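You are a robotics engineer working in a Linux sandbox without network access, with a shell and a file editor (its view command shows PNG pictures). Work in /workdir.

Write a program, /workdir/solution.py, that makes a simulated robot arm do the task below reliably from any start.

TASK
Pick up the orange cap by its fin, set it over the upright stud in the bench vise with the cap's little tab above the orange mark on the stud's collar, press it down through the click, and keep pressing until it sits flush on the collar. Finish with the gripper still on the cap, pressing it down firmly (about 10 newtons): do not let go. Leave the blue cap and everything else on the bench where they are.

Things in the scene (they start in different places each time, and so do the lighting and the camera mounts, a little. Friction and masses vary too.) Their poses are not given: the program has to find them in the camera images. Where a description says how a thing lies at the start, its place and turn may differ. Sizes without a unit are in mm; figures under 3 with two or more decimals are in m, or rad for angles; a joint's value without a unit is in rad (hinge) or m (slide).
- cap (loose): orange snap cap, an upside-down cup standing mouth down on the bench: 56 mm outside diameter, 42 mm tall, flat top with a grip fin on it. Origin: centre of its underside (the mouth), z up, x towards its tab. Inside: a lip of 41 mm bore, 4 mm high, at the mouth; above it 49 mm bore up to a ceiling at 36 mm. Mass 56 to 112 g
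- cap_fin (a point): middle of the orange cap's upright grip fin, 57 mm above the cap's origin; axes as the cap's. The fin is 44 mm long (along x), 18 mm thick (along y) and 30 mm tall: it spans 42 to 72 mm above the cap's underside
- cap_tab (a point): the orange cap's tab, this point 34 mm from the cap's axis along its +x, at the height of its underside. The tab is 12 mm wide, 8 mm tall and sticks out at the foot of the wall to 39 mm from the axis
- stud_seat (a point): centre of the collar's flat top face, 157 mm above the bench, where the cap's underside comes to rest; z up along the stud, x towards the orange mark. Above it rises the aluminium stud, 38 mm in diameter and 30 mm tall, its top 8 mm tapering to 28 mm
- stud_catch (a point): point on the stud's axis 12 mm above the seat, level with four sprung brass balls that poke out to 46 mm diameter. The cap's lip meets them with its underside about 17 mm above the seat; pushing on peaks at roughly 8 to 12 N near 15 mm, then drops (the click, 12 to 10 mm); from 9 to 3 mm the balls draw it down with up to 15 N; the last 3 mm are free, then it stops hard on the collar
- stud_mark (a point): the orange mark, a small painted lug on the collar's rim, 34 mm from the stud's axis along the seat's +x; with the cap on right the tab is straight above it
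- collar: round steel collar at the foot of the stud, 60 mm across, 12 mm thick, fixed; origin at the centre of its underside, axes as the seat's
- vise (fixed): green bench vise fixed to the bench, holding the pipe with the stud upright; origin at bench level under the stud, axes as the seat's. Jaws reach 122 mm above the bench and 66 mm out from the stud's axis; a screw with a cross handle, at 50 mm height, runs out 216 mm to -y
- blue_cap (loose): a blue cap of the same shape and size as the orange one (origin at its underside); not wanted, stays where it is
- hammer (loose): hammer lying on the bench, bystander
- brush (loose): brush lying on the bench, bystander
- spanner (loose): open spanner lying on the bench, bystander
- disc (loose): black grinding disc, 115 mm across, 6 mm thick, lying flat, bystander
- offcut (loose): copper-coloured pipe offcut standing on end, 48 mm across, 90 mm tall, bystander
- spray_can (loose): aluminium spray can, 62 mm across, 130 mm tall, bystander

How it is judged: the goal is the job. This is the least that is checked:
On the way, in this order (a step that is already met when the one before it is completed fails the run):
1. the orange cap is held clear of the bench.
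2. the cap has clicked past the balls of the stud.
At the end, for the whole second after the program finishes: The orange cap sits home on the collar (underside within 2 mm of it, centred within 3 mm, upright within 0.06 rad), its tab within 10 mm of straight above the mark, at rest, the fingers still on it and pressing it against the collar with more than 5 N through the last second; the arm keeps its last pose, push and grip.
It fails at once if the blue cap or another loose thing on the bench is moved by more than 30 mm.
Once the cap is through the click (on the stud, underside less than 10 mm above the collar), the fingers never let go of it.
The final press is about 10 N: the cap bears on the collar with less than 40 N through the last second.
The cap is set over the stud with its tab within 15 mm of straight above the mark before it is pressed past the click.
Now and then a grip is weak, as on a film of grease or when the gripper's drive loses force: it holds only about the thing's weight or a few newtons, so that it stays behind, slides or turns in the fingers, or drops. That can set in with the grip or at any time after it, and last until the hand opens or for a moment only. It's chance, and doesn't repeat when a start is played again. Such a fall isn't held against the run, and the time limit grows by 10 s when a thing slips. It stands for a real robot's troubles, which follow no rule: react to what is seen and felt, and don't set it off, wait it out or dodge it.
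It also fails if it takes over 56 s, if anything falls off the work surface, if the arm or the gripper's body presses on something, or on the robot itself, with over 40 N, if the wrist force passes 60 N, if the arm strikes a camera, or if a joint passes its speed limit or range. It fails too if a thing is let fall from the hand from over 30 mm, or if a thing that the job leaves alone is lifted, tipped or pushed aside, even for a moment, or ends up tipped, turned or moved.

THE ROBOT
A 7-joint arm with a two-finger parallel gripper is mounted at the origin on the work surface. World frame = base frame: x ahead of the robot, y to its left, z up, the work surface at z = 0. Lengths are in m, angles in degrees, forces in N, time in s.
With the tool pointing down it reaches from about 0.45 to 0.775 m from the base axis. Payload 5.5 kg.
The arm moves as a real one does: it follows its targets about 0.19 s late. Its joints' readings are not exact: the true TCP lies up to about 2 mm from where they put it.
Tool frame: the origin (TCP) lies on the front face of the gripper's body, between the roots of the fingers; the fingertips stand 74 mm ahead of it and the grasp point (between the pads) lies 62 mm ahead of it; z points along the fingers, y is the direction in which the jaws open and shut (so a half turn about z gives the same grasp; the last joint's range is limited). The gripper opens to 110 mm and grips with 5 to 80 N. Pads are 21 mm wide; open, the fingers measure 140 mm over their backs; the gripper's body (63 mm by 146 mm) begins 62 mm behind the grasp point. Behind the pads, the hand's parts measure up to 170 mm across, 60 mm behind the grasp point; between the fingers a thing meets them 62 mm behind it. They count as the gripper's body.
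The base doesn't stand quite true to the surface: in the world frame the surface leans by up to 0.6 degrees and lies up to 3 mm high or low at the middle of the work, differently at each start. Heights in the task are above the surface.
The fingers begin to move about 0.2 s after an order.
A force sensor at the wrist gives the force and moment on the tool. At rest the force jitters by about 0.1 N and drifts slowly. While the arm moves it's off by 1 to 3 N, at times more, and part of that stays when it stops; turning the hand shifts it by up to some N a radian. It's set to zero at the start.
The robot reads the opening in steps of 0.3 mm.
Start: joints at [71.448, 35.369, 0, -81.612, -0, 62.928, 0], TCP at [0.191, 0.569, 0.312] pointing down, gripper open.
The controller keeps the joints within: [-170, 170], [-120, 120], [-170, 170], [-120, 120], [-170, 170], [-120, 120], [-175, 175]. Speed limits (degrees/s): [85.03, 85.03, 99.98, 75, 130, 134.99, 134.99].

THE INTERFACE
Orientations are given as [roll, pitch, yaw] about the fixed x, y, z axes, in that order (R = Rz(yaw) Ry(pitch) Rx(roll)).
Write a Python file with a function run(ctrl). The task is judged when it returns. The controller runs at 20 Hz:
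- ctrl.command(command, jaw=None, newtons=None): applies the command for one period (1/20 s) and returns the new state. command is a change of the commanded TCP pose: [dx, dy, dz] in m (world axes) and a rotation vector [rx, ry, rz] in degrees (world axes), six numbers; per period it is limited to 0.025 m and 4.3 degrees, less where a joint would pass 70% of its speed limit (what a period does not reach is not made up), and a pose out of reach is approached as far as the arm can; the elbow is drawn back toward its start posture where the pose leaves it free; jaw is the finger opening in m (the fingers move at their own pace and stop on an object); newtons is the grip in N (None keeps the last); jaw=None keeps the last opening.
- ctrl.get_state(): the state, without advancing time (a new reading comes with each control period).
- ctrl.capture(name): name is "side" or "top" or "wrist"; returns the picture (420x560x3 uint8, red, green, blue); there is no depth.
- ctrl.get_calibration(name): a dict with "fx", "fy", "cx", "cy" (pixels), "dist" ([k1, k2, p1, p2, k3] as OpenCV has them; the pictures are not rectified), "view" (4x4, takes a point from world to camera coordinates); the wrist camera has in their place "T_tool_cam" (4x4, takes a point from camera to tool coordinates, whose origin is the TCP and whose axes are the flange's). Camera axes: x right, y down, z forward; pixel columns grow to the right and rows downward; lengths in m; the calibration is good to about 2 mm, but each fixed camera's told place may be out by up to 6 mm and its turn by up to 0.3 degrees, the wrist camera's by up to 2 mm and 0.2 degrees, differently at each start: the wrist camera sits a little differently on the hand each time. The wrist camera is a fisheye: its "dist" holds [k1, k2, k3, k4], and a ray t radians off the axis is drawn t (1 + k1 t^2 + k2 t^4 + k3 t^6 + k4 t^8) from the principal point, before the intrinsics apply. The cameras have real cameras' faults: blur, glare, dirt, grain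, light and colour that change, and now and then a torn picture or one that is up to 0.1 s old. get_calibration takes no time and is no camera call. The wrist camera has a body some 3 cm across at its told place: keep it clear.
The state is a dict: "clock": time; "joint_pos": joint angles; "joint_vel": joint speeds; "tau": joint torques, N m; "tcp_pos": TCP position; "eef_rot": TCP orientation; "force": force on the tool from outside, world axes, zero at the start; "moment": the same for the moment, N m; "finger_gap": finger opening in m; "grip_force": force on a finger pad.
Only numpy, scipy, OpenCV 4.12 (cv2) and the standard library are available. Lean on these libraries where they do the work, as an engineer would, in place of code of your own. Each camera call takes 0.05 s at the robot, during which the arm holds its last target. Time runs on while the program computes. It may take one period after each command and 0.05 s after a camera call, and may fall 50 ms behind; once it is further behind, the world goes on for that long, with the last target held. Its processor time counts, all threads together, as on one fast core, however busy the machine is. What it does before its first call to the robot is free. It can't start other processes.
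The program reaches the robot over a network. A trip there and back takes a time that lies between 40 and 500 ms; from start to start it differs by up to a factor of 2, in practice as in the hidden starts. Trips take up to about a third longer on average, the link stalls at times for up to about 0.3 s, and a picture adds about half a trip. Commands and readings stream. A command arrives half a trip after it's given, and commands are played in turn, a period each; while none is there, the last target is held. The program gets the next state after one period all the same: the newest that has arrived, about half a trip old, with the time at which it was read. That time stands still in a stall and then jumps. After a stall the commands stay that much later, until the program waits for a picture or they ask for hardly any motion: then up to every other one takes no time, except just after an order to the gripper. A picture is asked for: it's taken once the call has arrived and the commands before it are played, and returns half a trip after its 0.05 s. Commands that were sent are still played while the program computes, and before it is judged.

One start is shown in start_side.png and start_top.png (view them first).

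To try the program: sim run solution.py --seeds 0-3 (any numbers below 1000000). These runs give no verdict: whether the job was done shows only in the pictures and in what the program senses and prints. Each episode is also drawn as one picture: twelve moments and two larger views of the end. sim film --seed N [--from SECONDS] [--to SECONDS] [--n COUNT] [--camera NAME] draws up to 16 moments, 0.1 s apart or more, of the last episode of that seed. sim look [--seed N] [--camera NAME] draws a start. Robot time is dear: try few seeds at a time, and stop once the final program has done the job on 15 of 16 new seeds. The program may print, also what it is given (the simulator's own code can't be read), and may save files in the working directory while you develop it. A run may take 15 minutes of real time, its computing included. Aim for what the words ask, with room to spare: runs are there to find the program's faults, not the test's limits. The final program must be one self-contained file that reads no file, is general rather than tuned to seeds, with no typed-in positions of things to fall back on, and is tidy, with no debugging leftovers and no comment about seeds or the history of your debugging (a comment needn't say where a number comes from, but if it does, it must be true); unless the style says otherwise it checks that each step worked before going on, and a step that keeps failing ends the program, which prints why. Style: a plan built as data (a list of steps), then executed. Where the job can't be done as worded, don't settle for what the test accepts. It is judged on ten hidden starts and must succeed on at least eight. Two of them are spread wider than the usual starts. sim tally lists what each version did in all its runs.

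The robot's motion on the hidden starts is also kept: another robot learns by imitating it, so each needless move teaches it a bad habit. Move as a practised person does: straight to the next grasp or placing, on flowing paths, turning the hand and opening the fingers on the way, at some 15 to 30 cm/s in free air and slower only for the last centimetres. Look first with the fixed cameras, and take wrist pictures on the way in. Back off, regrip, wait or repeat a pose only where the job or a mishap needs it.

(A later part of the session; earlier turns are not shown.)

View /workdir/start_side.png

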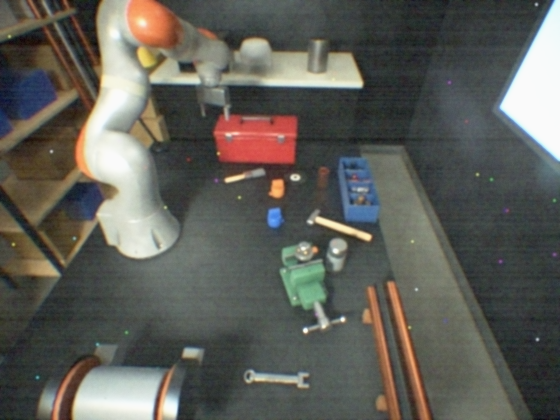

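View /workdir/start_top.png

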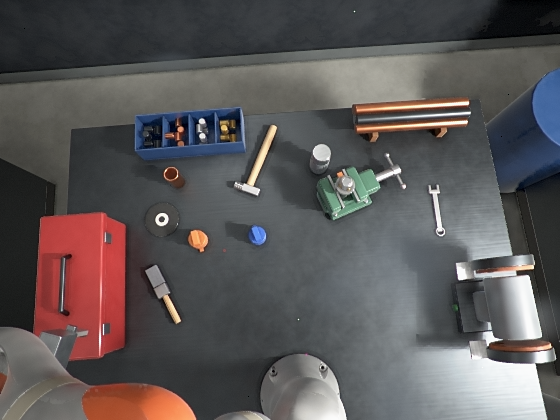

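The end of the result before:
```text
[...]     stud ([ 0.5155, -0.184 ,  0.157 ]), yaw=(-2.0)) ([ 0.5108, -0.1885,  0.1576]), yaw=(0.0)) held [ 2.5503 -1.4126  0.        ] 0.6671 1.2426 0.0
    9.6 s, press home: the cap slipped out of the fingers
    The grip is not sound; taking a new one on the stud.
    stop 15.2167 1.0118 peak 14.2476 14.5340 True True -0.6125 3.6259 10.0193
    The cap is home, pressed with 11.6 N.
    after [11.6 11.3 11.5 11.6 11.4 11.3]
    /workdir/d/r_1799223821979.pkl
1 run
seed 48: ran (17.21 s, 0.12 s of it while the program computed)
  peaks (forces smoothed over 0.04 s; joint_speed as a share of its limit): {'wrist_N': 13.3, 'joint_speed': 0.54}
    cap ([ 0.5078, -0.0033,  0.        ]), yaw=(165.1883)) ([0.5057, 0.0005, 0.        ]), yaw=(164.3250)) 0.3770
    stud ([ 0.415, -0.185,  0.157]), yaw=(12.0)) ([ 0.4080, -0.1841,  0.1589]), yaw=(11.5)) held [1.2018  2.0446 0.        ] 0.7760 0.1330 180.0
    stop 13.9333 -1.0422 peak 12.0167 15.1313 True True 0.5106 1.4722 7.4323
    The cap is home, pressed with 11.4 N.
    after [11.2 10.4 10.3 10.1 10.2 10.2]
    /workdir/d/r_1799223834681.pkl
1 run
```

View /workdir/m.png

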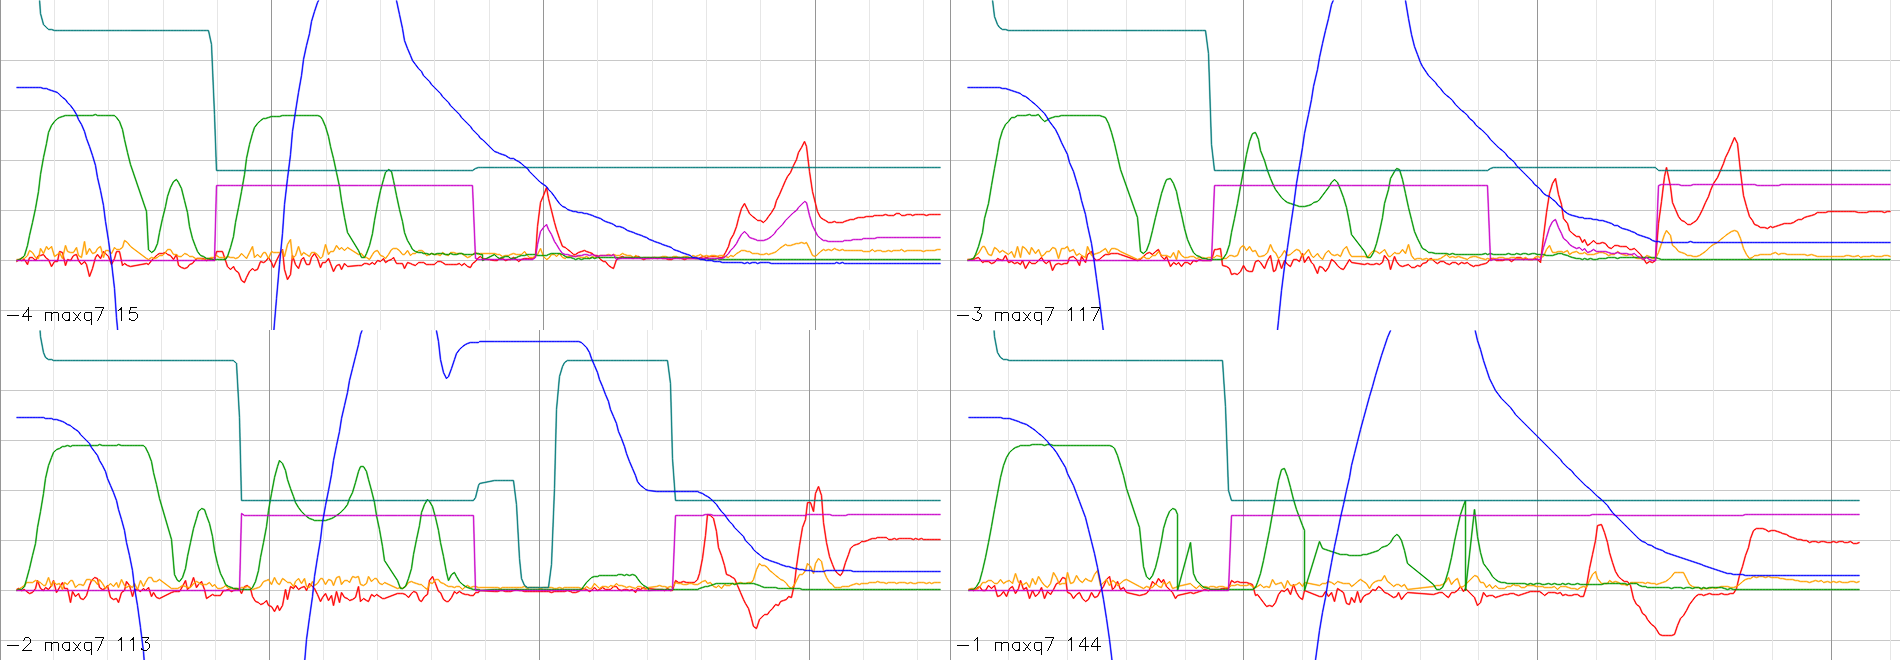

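```bash
cd /workdir; grep -n 'DEV\|print(' solution.py; sim run solution.py --seeds 1000-1015 | tee final.txt | grep -v 'printed:\|drawn, pic'; python3 - <<'E'
import re,cv2,numpy as np
fs=re.findall(r'seed (\d+) drawn, picture: (\S+)',open('final.txt').read()); T=[]
for s,f in fs:
    im=cv2.imread(f); w=cv2.resize(im[835:945,240:380],(420,330),interpolation=cv2.INTER_CUBIC); cv2.putText(w,s,(5,25),0,.8,(0,255,255),2); T.append(w)
T+=[T[0]*0]*(-len(T)%4)
cv2.imwrite('m.png',np.vstack([np.hstack(T[i:i+4]) for i in range(0,len(T),4)]))
E
```

View /workdir/m.png

```text
711:        print("The grip is not sound; taking a new one on the stud.")
769:                print(f"The cap is home, pressed with {up:.1f} N.")
806:            print(f"{job.arm.state['clock']:.1f} s, {step.name}: {setback}")
808:                print(f"Stopping: '{step.name}' keeps failing.")
seed 1000: ran (16.73 s, 0.13 s of it while the program computed)
  peaks (forces smoothed over 0.04 s; joint_speed as a share of its limit): {'wrist_N': 13.8, 'joint_speed': 0.57}
    The cap is home, pressed with 11.2 N.
seed 1001: ran (14.55 s, 0.36 s of it while the program computed)
  peaks (forces smoothed over 0.04 s; joint_speed as a share of its limit): {'wrist_N': 14.1, 'joint_speed': 0.36}
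    The cap is home, pressed with 10.6 N.
seed 1002: ran (14.15 s, 0.12 s of it while the program computed)
  peaks (forces smoothed over 0.04 s; joint_speed as a share of its limit): {'wrist_N': 13.98, 'joint_speed': 0.35}
    The cap is home, pressed with 9.4 N.
seed 1003: ran (16.27 s, 0.13 s of it while the program computed)
  peaks (forces smoothed over 0.04 s; joint_speed as a share of its limit): {'wrist_N': 15.27, 'joint_speed': 0.46}
    The cap is home, pressed with 9.4 N.
seed 1004: ran (14.15 s, 0.13 s of it while the program computed)
  peaks (forces smoothed over 0.04 s; joint_speed as a share of its limit): {'wrist_N': 14.13, 'joint_speed': 0.45}
    The cap is home, pressed with 11.2 N.
seed 1005: ran (14.37 s, 0.12 s of it while the program computed)
  peaks (forces smoothed over 0.04 s; joint_speed as a share of its limit): {'wrist_N': 15.16, 'joint_speed': 0.54}
    The cap is home, pressed with 10.7 N.
seed 1006: ran (15.29 s, 0.12 s of it while the program computed)
  peaks (forces smoothed over 0.04 s; joint_speed as a share of its limit): {'wrist_N': 14.19, 'joint_speed': 0.41}
    The cap is home, pressed with 11.2 N.
seed 1007: ran (17.21 s, 0.12 s of it while the program computed)
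  peaks (forces smoothed over 0.04 s; joint_speed as a share of its limit): {'wrist_N': 15.3, 'joint_speed': 0.51}
    The cap is home, pressed with 10.2 N.
seed 1008: ran (14.17 s, 0.2 s of it while the program computed)
  peaks (forces smoothed over 0.04 s; joint_speed as a share of its limit): {'wrist_N': 14.23, 'joint_speed': 0.5}
    The cap is home, pressed with 9.5 N.
seed 1009: ran (16.02 s, 0.12 s of it while the program computed)
  peaks (forces smoothed over 0.04 s; joint_speed as a share of its limit): {'wrist_N': 14.54, 'joint_speed': 0.58}
    The cap is home, pressed with 9.5 N.
seed 1010: ran (14.47 s, 0.12 s of it while the program computed)
  peaks (forces smoothed over 0.04 s; joint_speed as a share of its limit): {'wrist_N': 14.56, 'joint_speed': 0.56}
    The cap is home, pressed with 11.4 N.
seed 1011: ran (15.45 s, 0.12 s of it while the program computed)
  peaks (forces smoothed over 0.04 s; joint_speed as a share of its limit): {'wrist_N': 13.89, 'joint_speed': 0.51}
    The cap is home, pressed with 9.7 N.
seed 1012: ran (17.27 s, 0.17 s of it while the program computed)
  peaks (forces smoothed over 0.04 s; joint_speed as a share of its limit): {'wrist_N': 14.46, 'joint_speed': 0.56}
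    The cap is home, pressed with 10.4 N.
seed 1013: ran (17.3 s, 0.2 s of it while the program computed)
  peaks (forces smoothed over 0.04 s; joint_speed as a share of its limit): {'wrist_N': 13.84, 'joint_speed': 0.48}
    The cap is home, pressed with 9.8 N.
seed 1014: ran (15.7 s, 0.12 s of it while the program computed)
  peaks (forces smoothed over 0.04 s; joint_speed as a share of its limit): {'wrist_N': 14.2, 'joint_speed': 0.54}
    The cap is home, pressed with 11.1 N.
seed 1015: ran (18.75 s, 0.12 s of it while the program computed)
  peaks (forces smoothed over 0.04 s; joint_speed as a share of its limit): {'wrist_N': 23.79, 'joint_speed': 0.57}
    The cap is home, pressed with 10.1 N.
16 run
```

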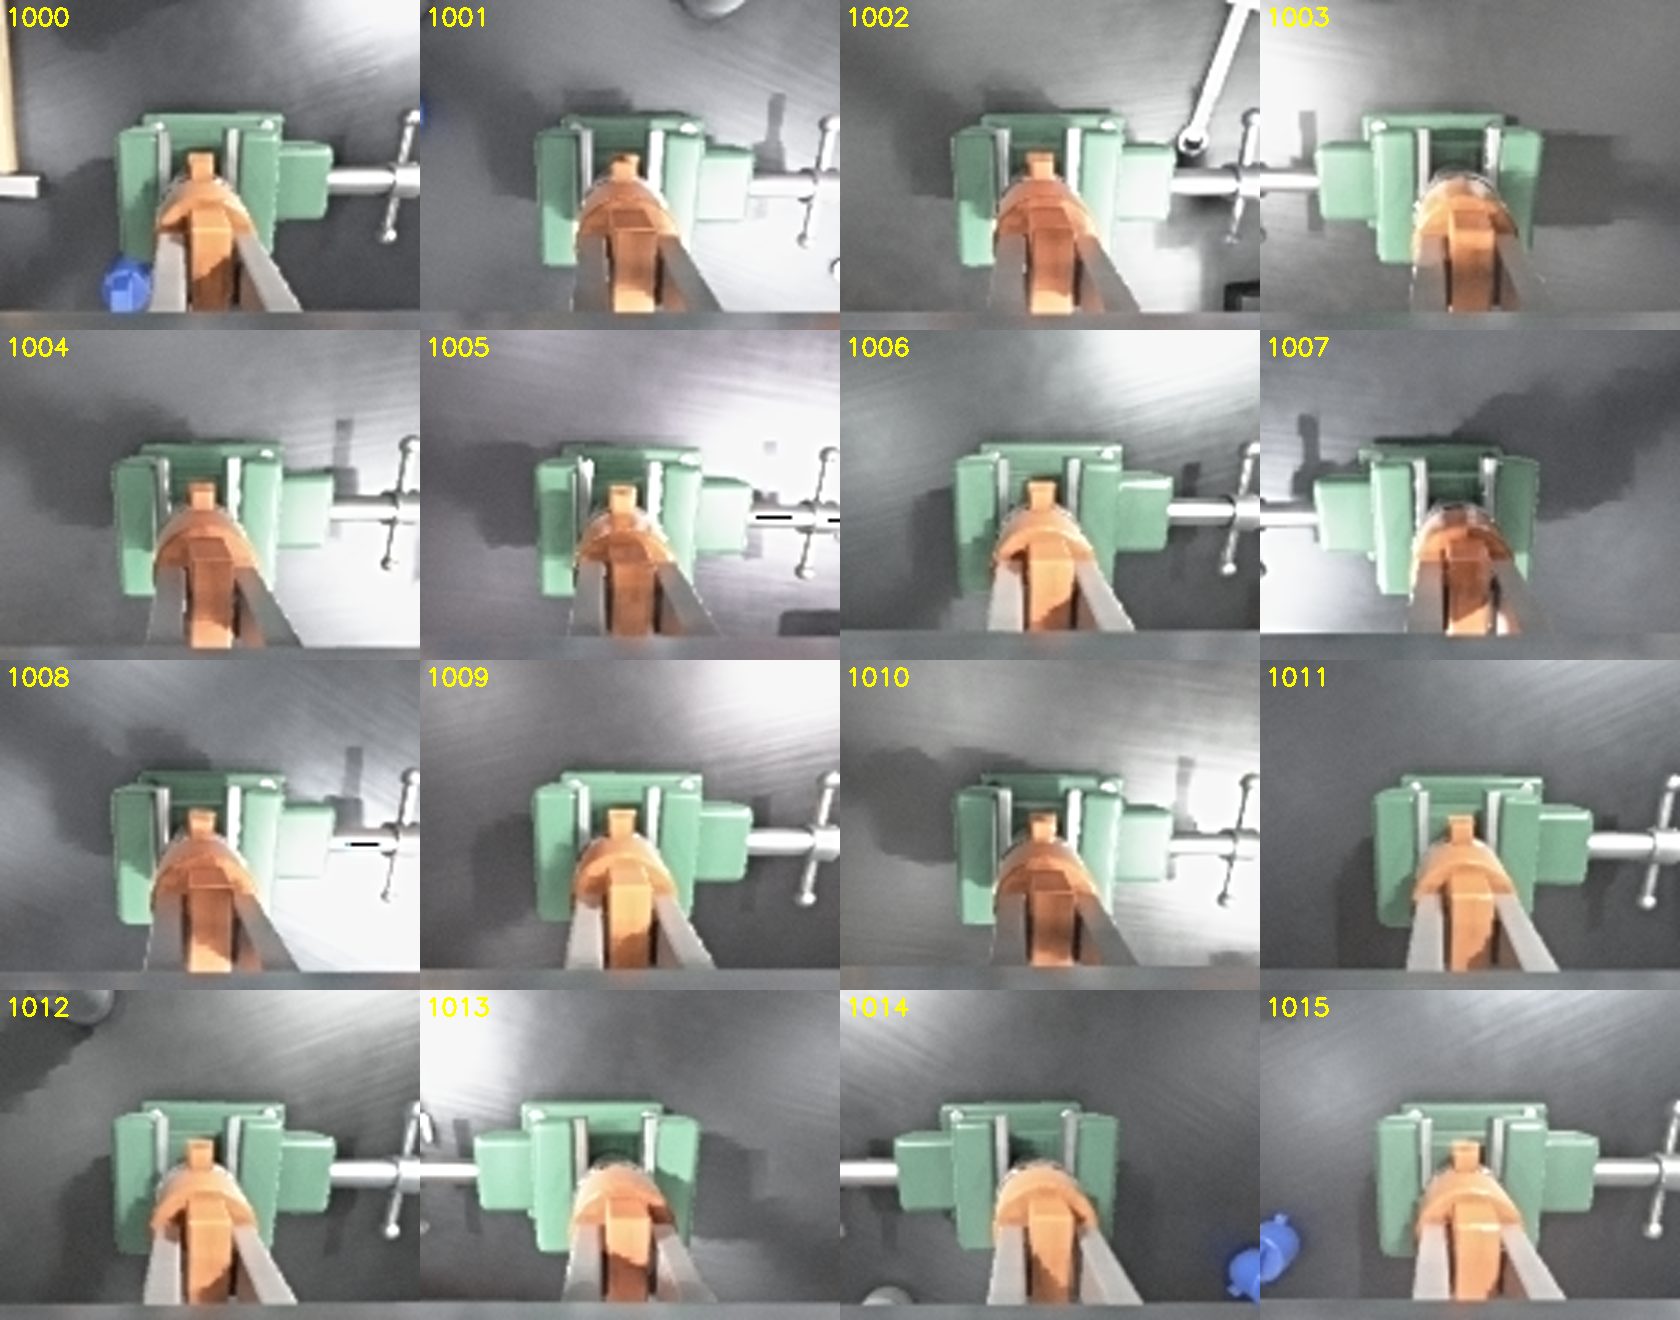

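```bash
cd /workdir; sim film --seed 1015 --from 9 --to 18.5 --n 12 --camera wrist; cp pics/$(ls -t pics | head -1) m.png; sim tally | tail -12; wc -l solution.py; grep -n 'deque\|Counter' solution.py
```

View /workdir/m.png

```text
picture: /workdir/pics/part_1_1015.png
version 8, dev.py: 1 runs, on seeds 16; peak wrist force 14 N, highest fall 0 mm, largest shift of a thing to be left alone 0 mm
version 9, dev.py: 1 runs, on seeds 17; peak wrist force 3 N, highest fall 97 mm, largest shift of a thing to be left alone 0 mm
version 10, dev.py: 1 runs, on seeds 19; peak wrist force 16 N, highest fall 0 mm, largest shift of a thing to be left alone 0 mm
version 11, dev.py: 1 runs, on seeds 20; peak wrist force 15 N, highest fall 0 mm, largest shift of a thing to be left alone 0 mm
version 12, dev.py: 1 runs, on seeds 21; peak wrist force 15 N, highest fall 2 mm, largest shift of a thing to be left alone 0 mm
version 13, dev.py: 7 runs, on seeds 22-28; peak wrist force 15 N, highest fall 0 mm, largest shift of a thing to be left alone 0 mm
version 14, dev.py: 5 runs, on seeds 0-1,23-24,26; peak wrist force 15 N, highest fall 0 mm, largest shift of a thing to be left alone 0 mm
version 15, dev.py: 1 runs, on seeds 29; peak wrist force 24 N, highest fall 0 mm, largest shift of a thing to be left alone 0 mm
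version 16, dev.py: 1 runs, on seeds 30; peak wrist force 25 N, highest fall 0 mm, largest shift of a thing to be left alone 0 mm
version 17, dev.py: 1 runs, on seeds 31; peak wrist force 21 N, highest fall 14 mm, largest shift of a thing to be left alone 0 mm
version 18, dev.py: 1 runs, on seeds 48; peak wrist force 13 N, highest fall 0 mm, largest shift of a thing to be left alone 0 mm
version 19, solution.py as it stands: 16 runs, on seeds 1000-1015; peak wrist force 24 N, highest fall 0 mm, largest shift of a thing to be left alone 0 mm
810 solution.py
6:from collections import Counter, deque, namedtuple
763:        recent, short_for = deque(maxlen=8), 0.0
797:    job, names, failures = Job(ctrl), [step.name for step in PLAN], Counter()
```

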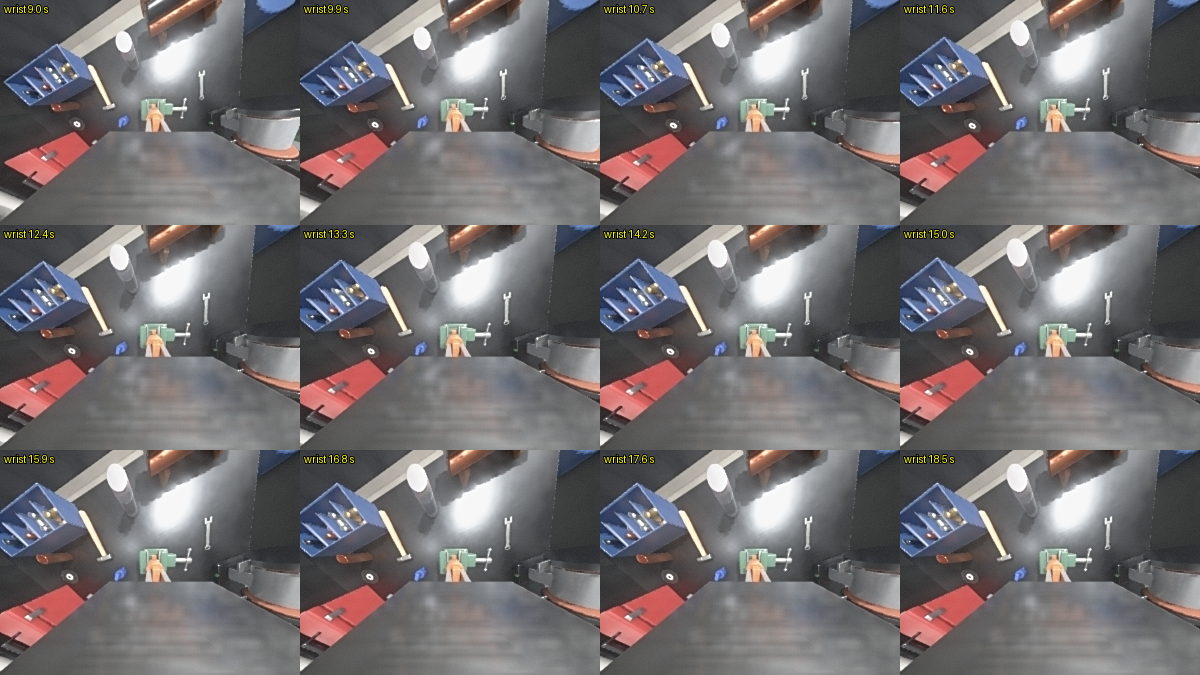

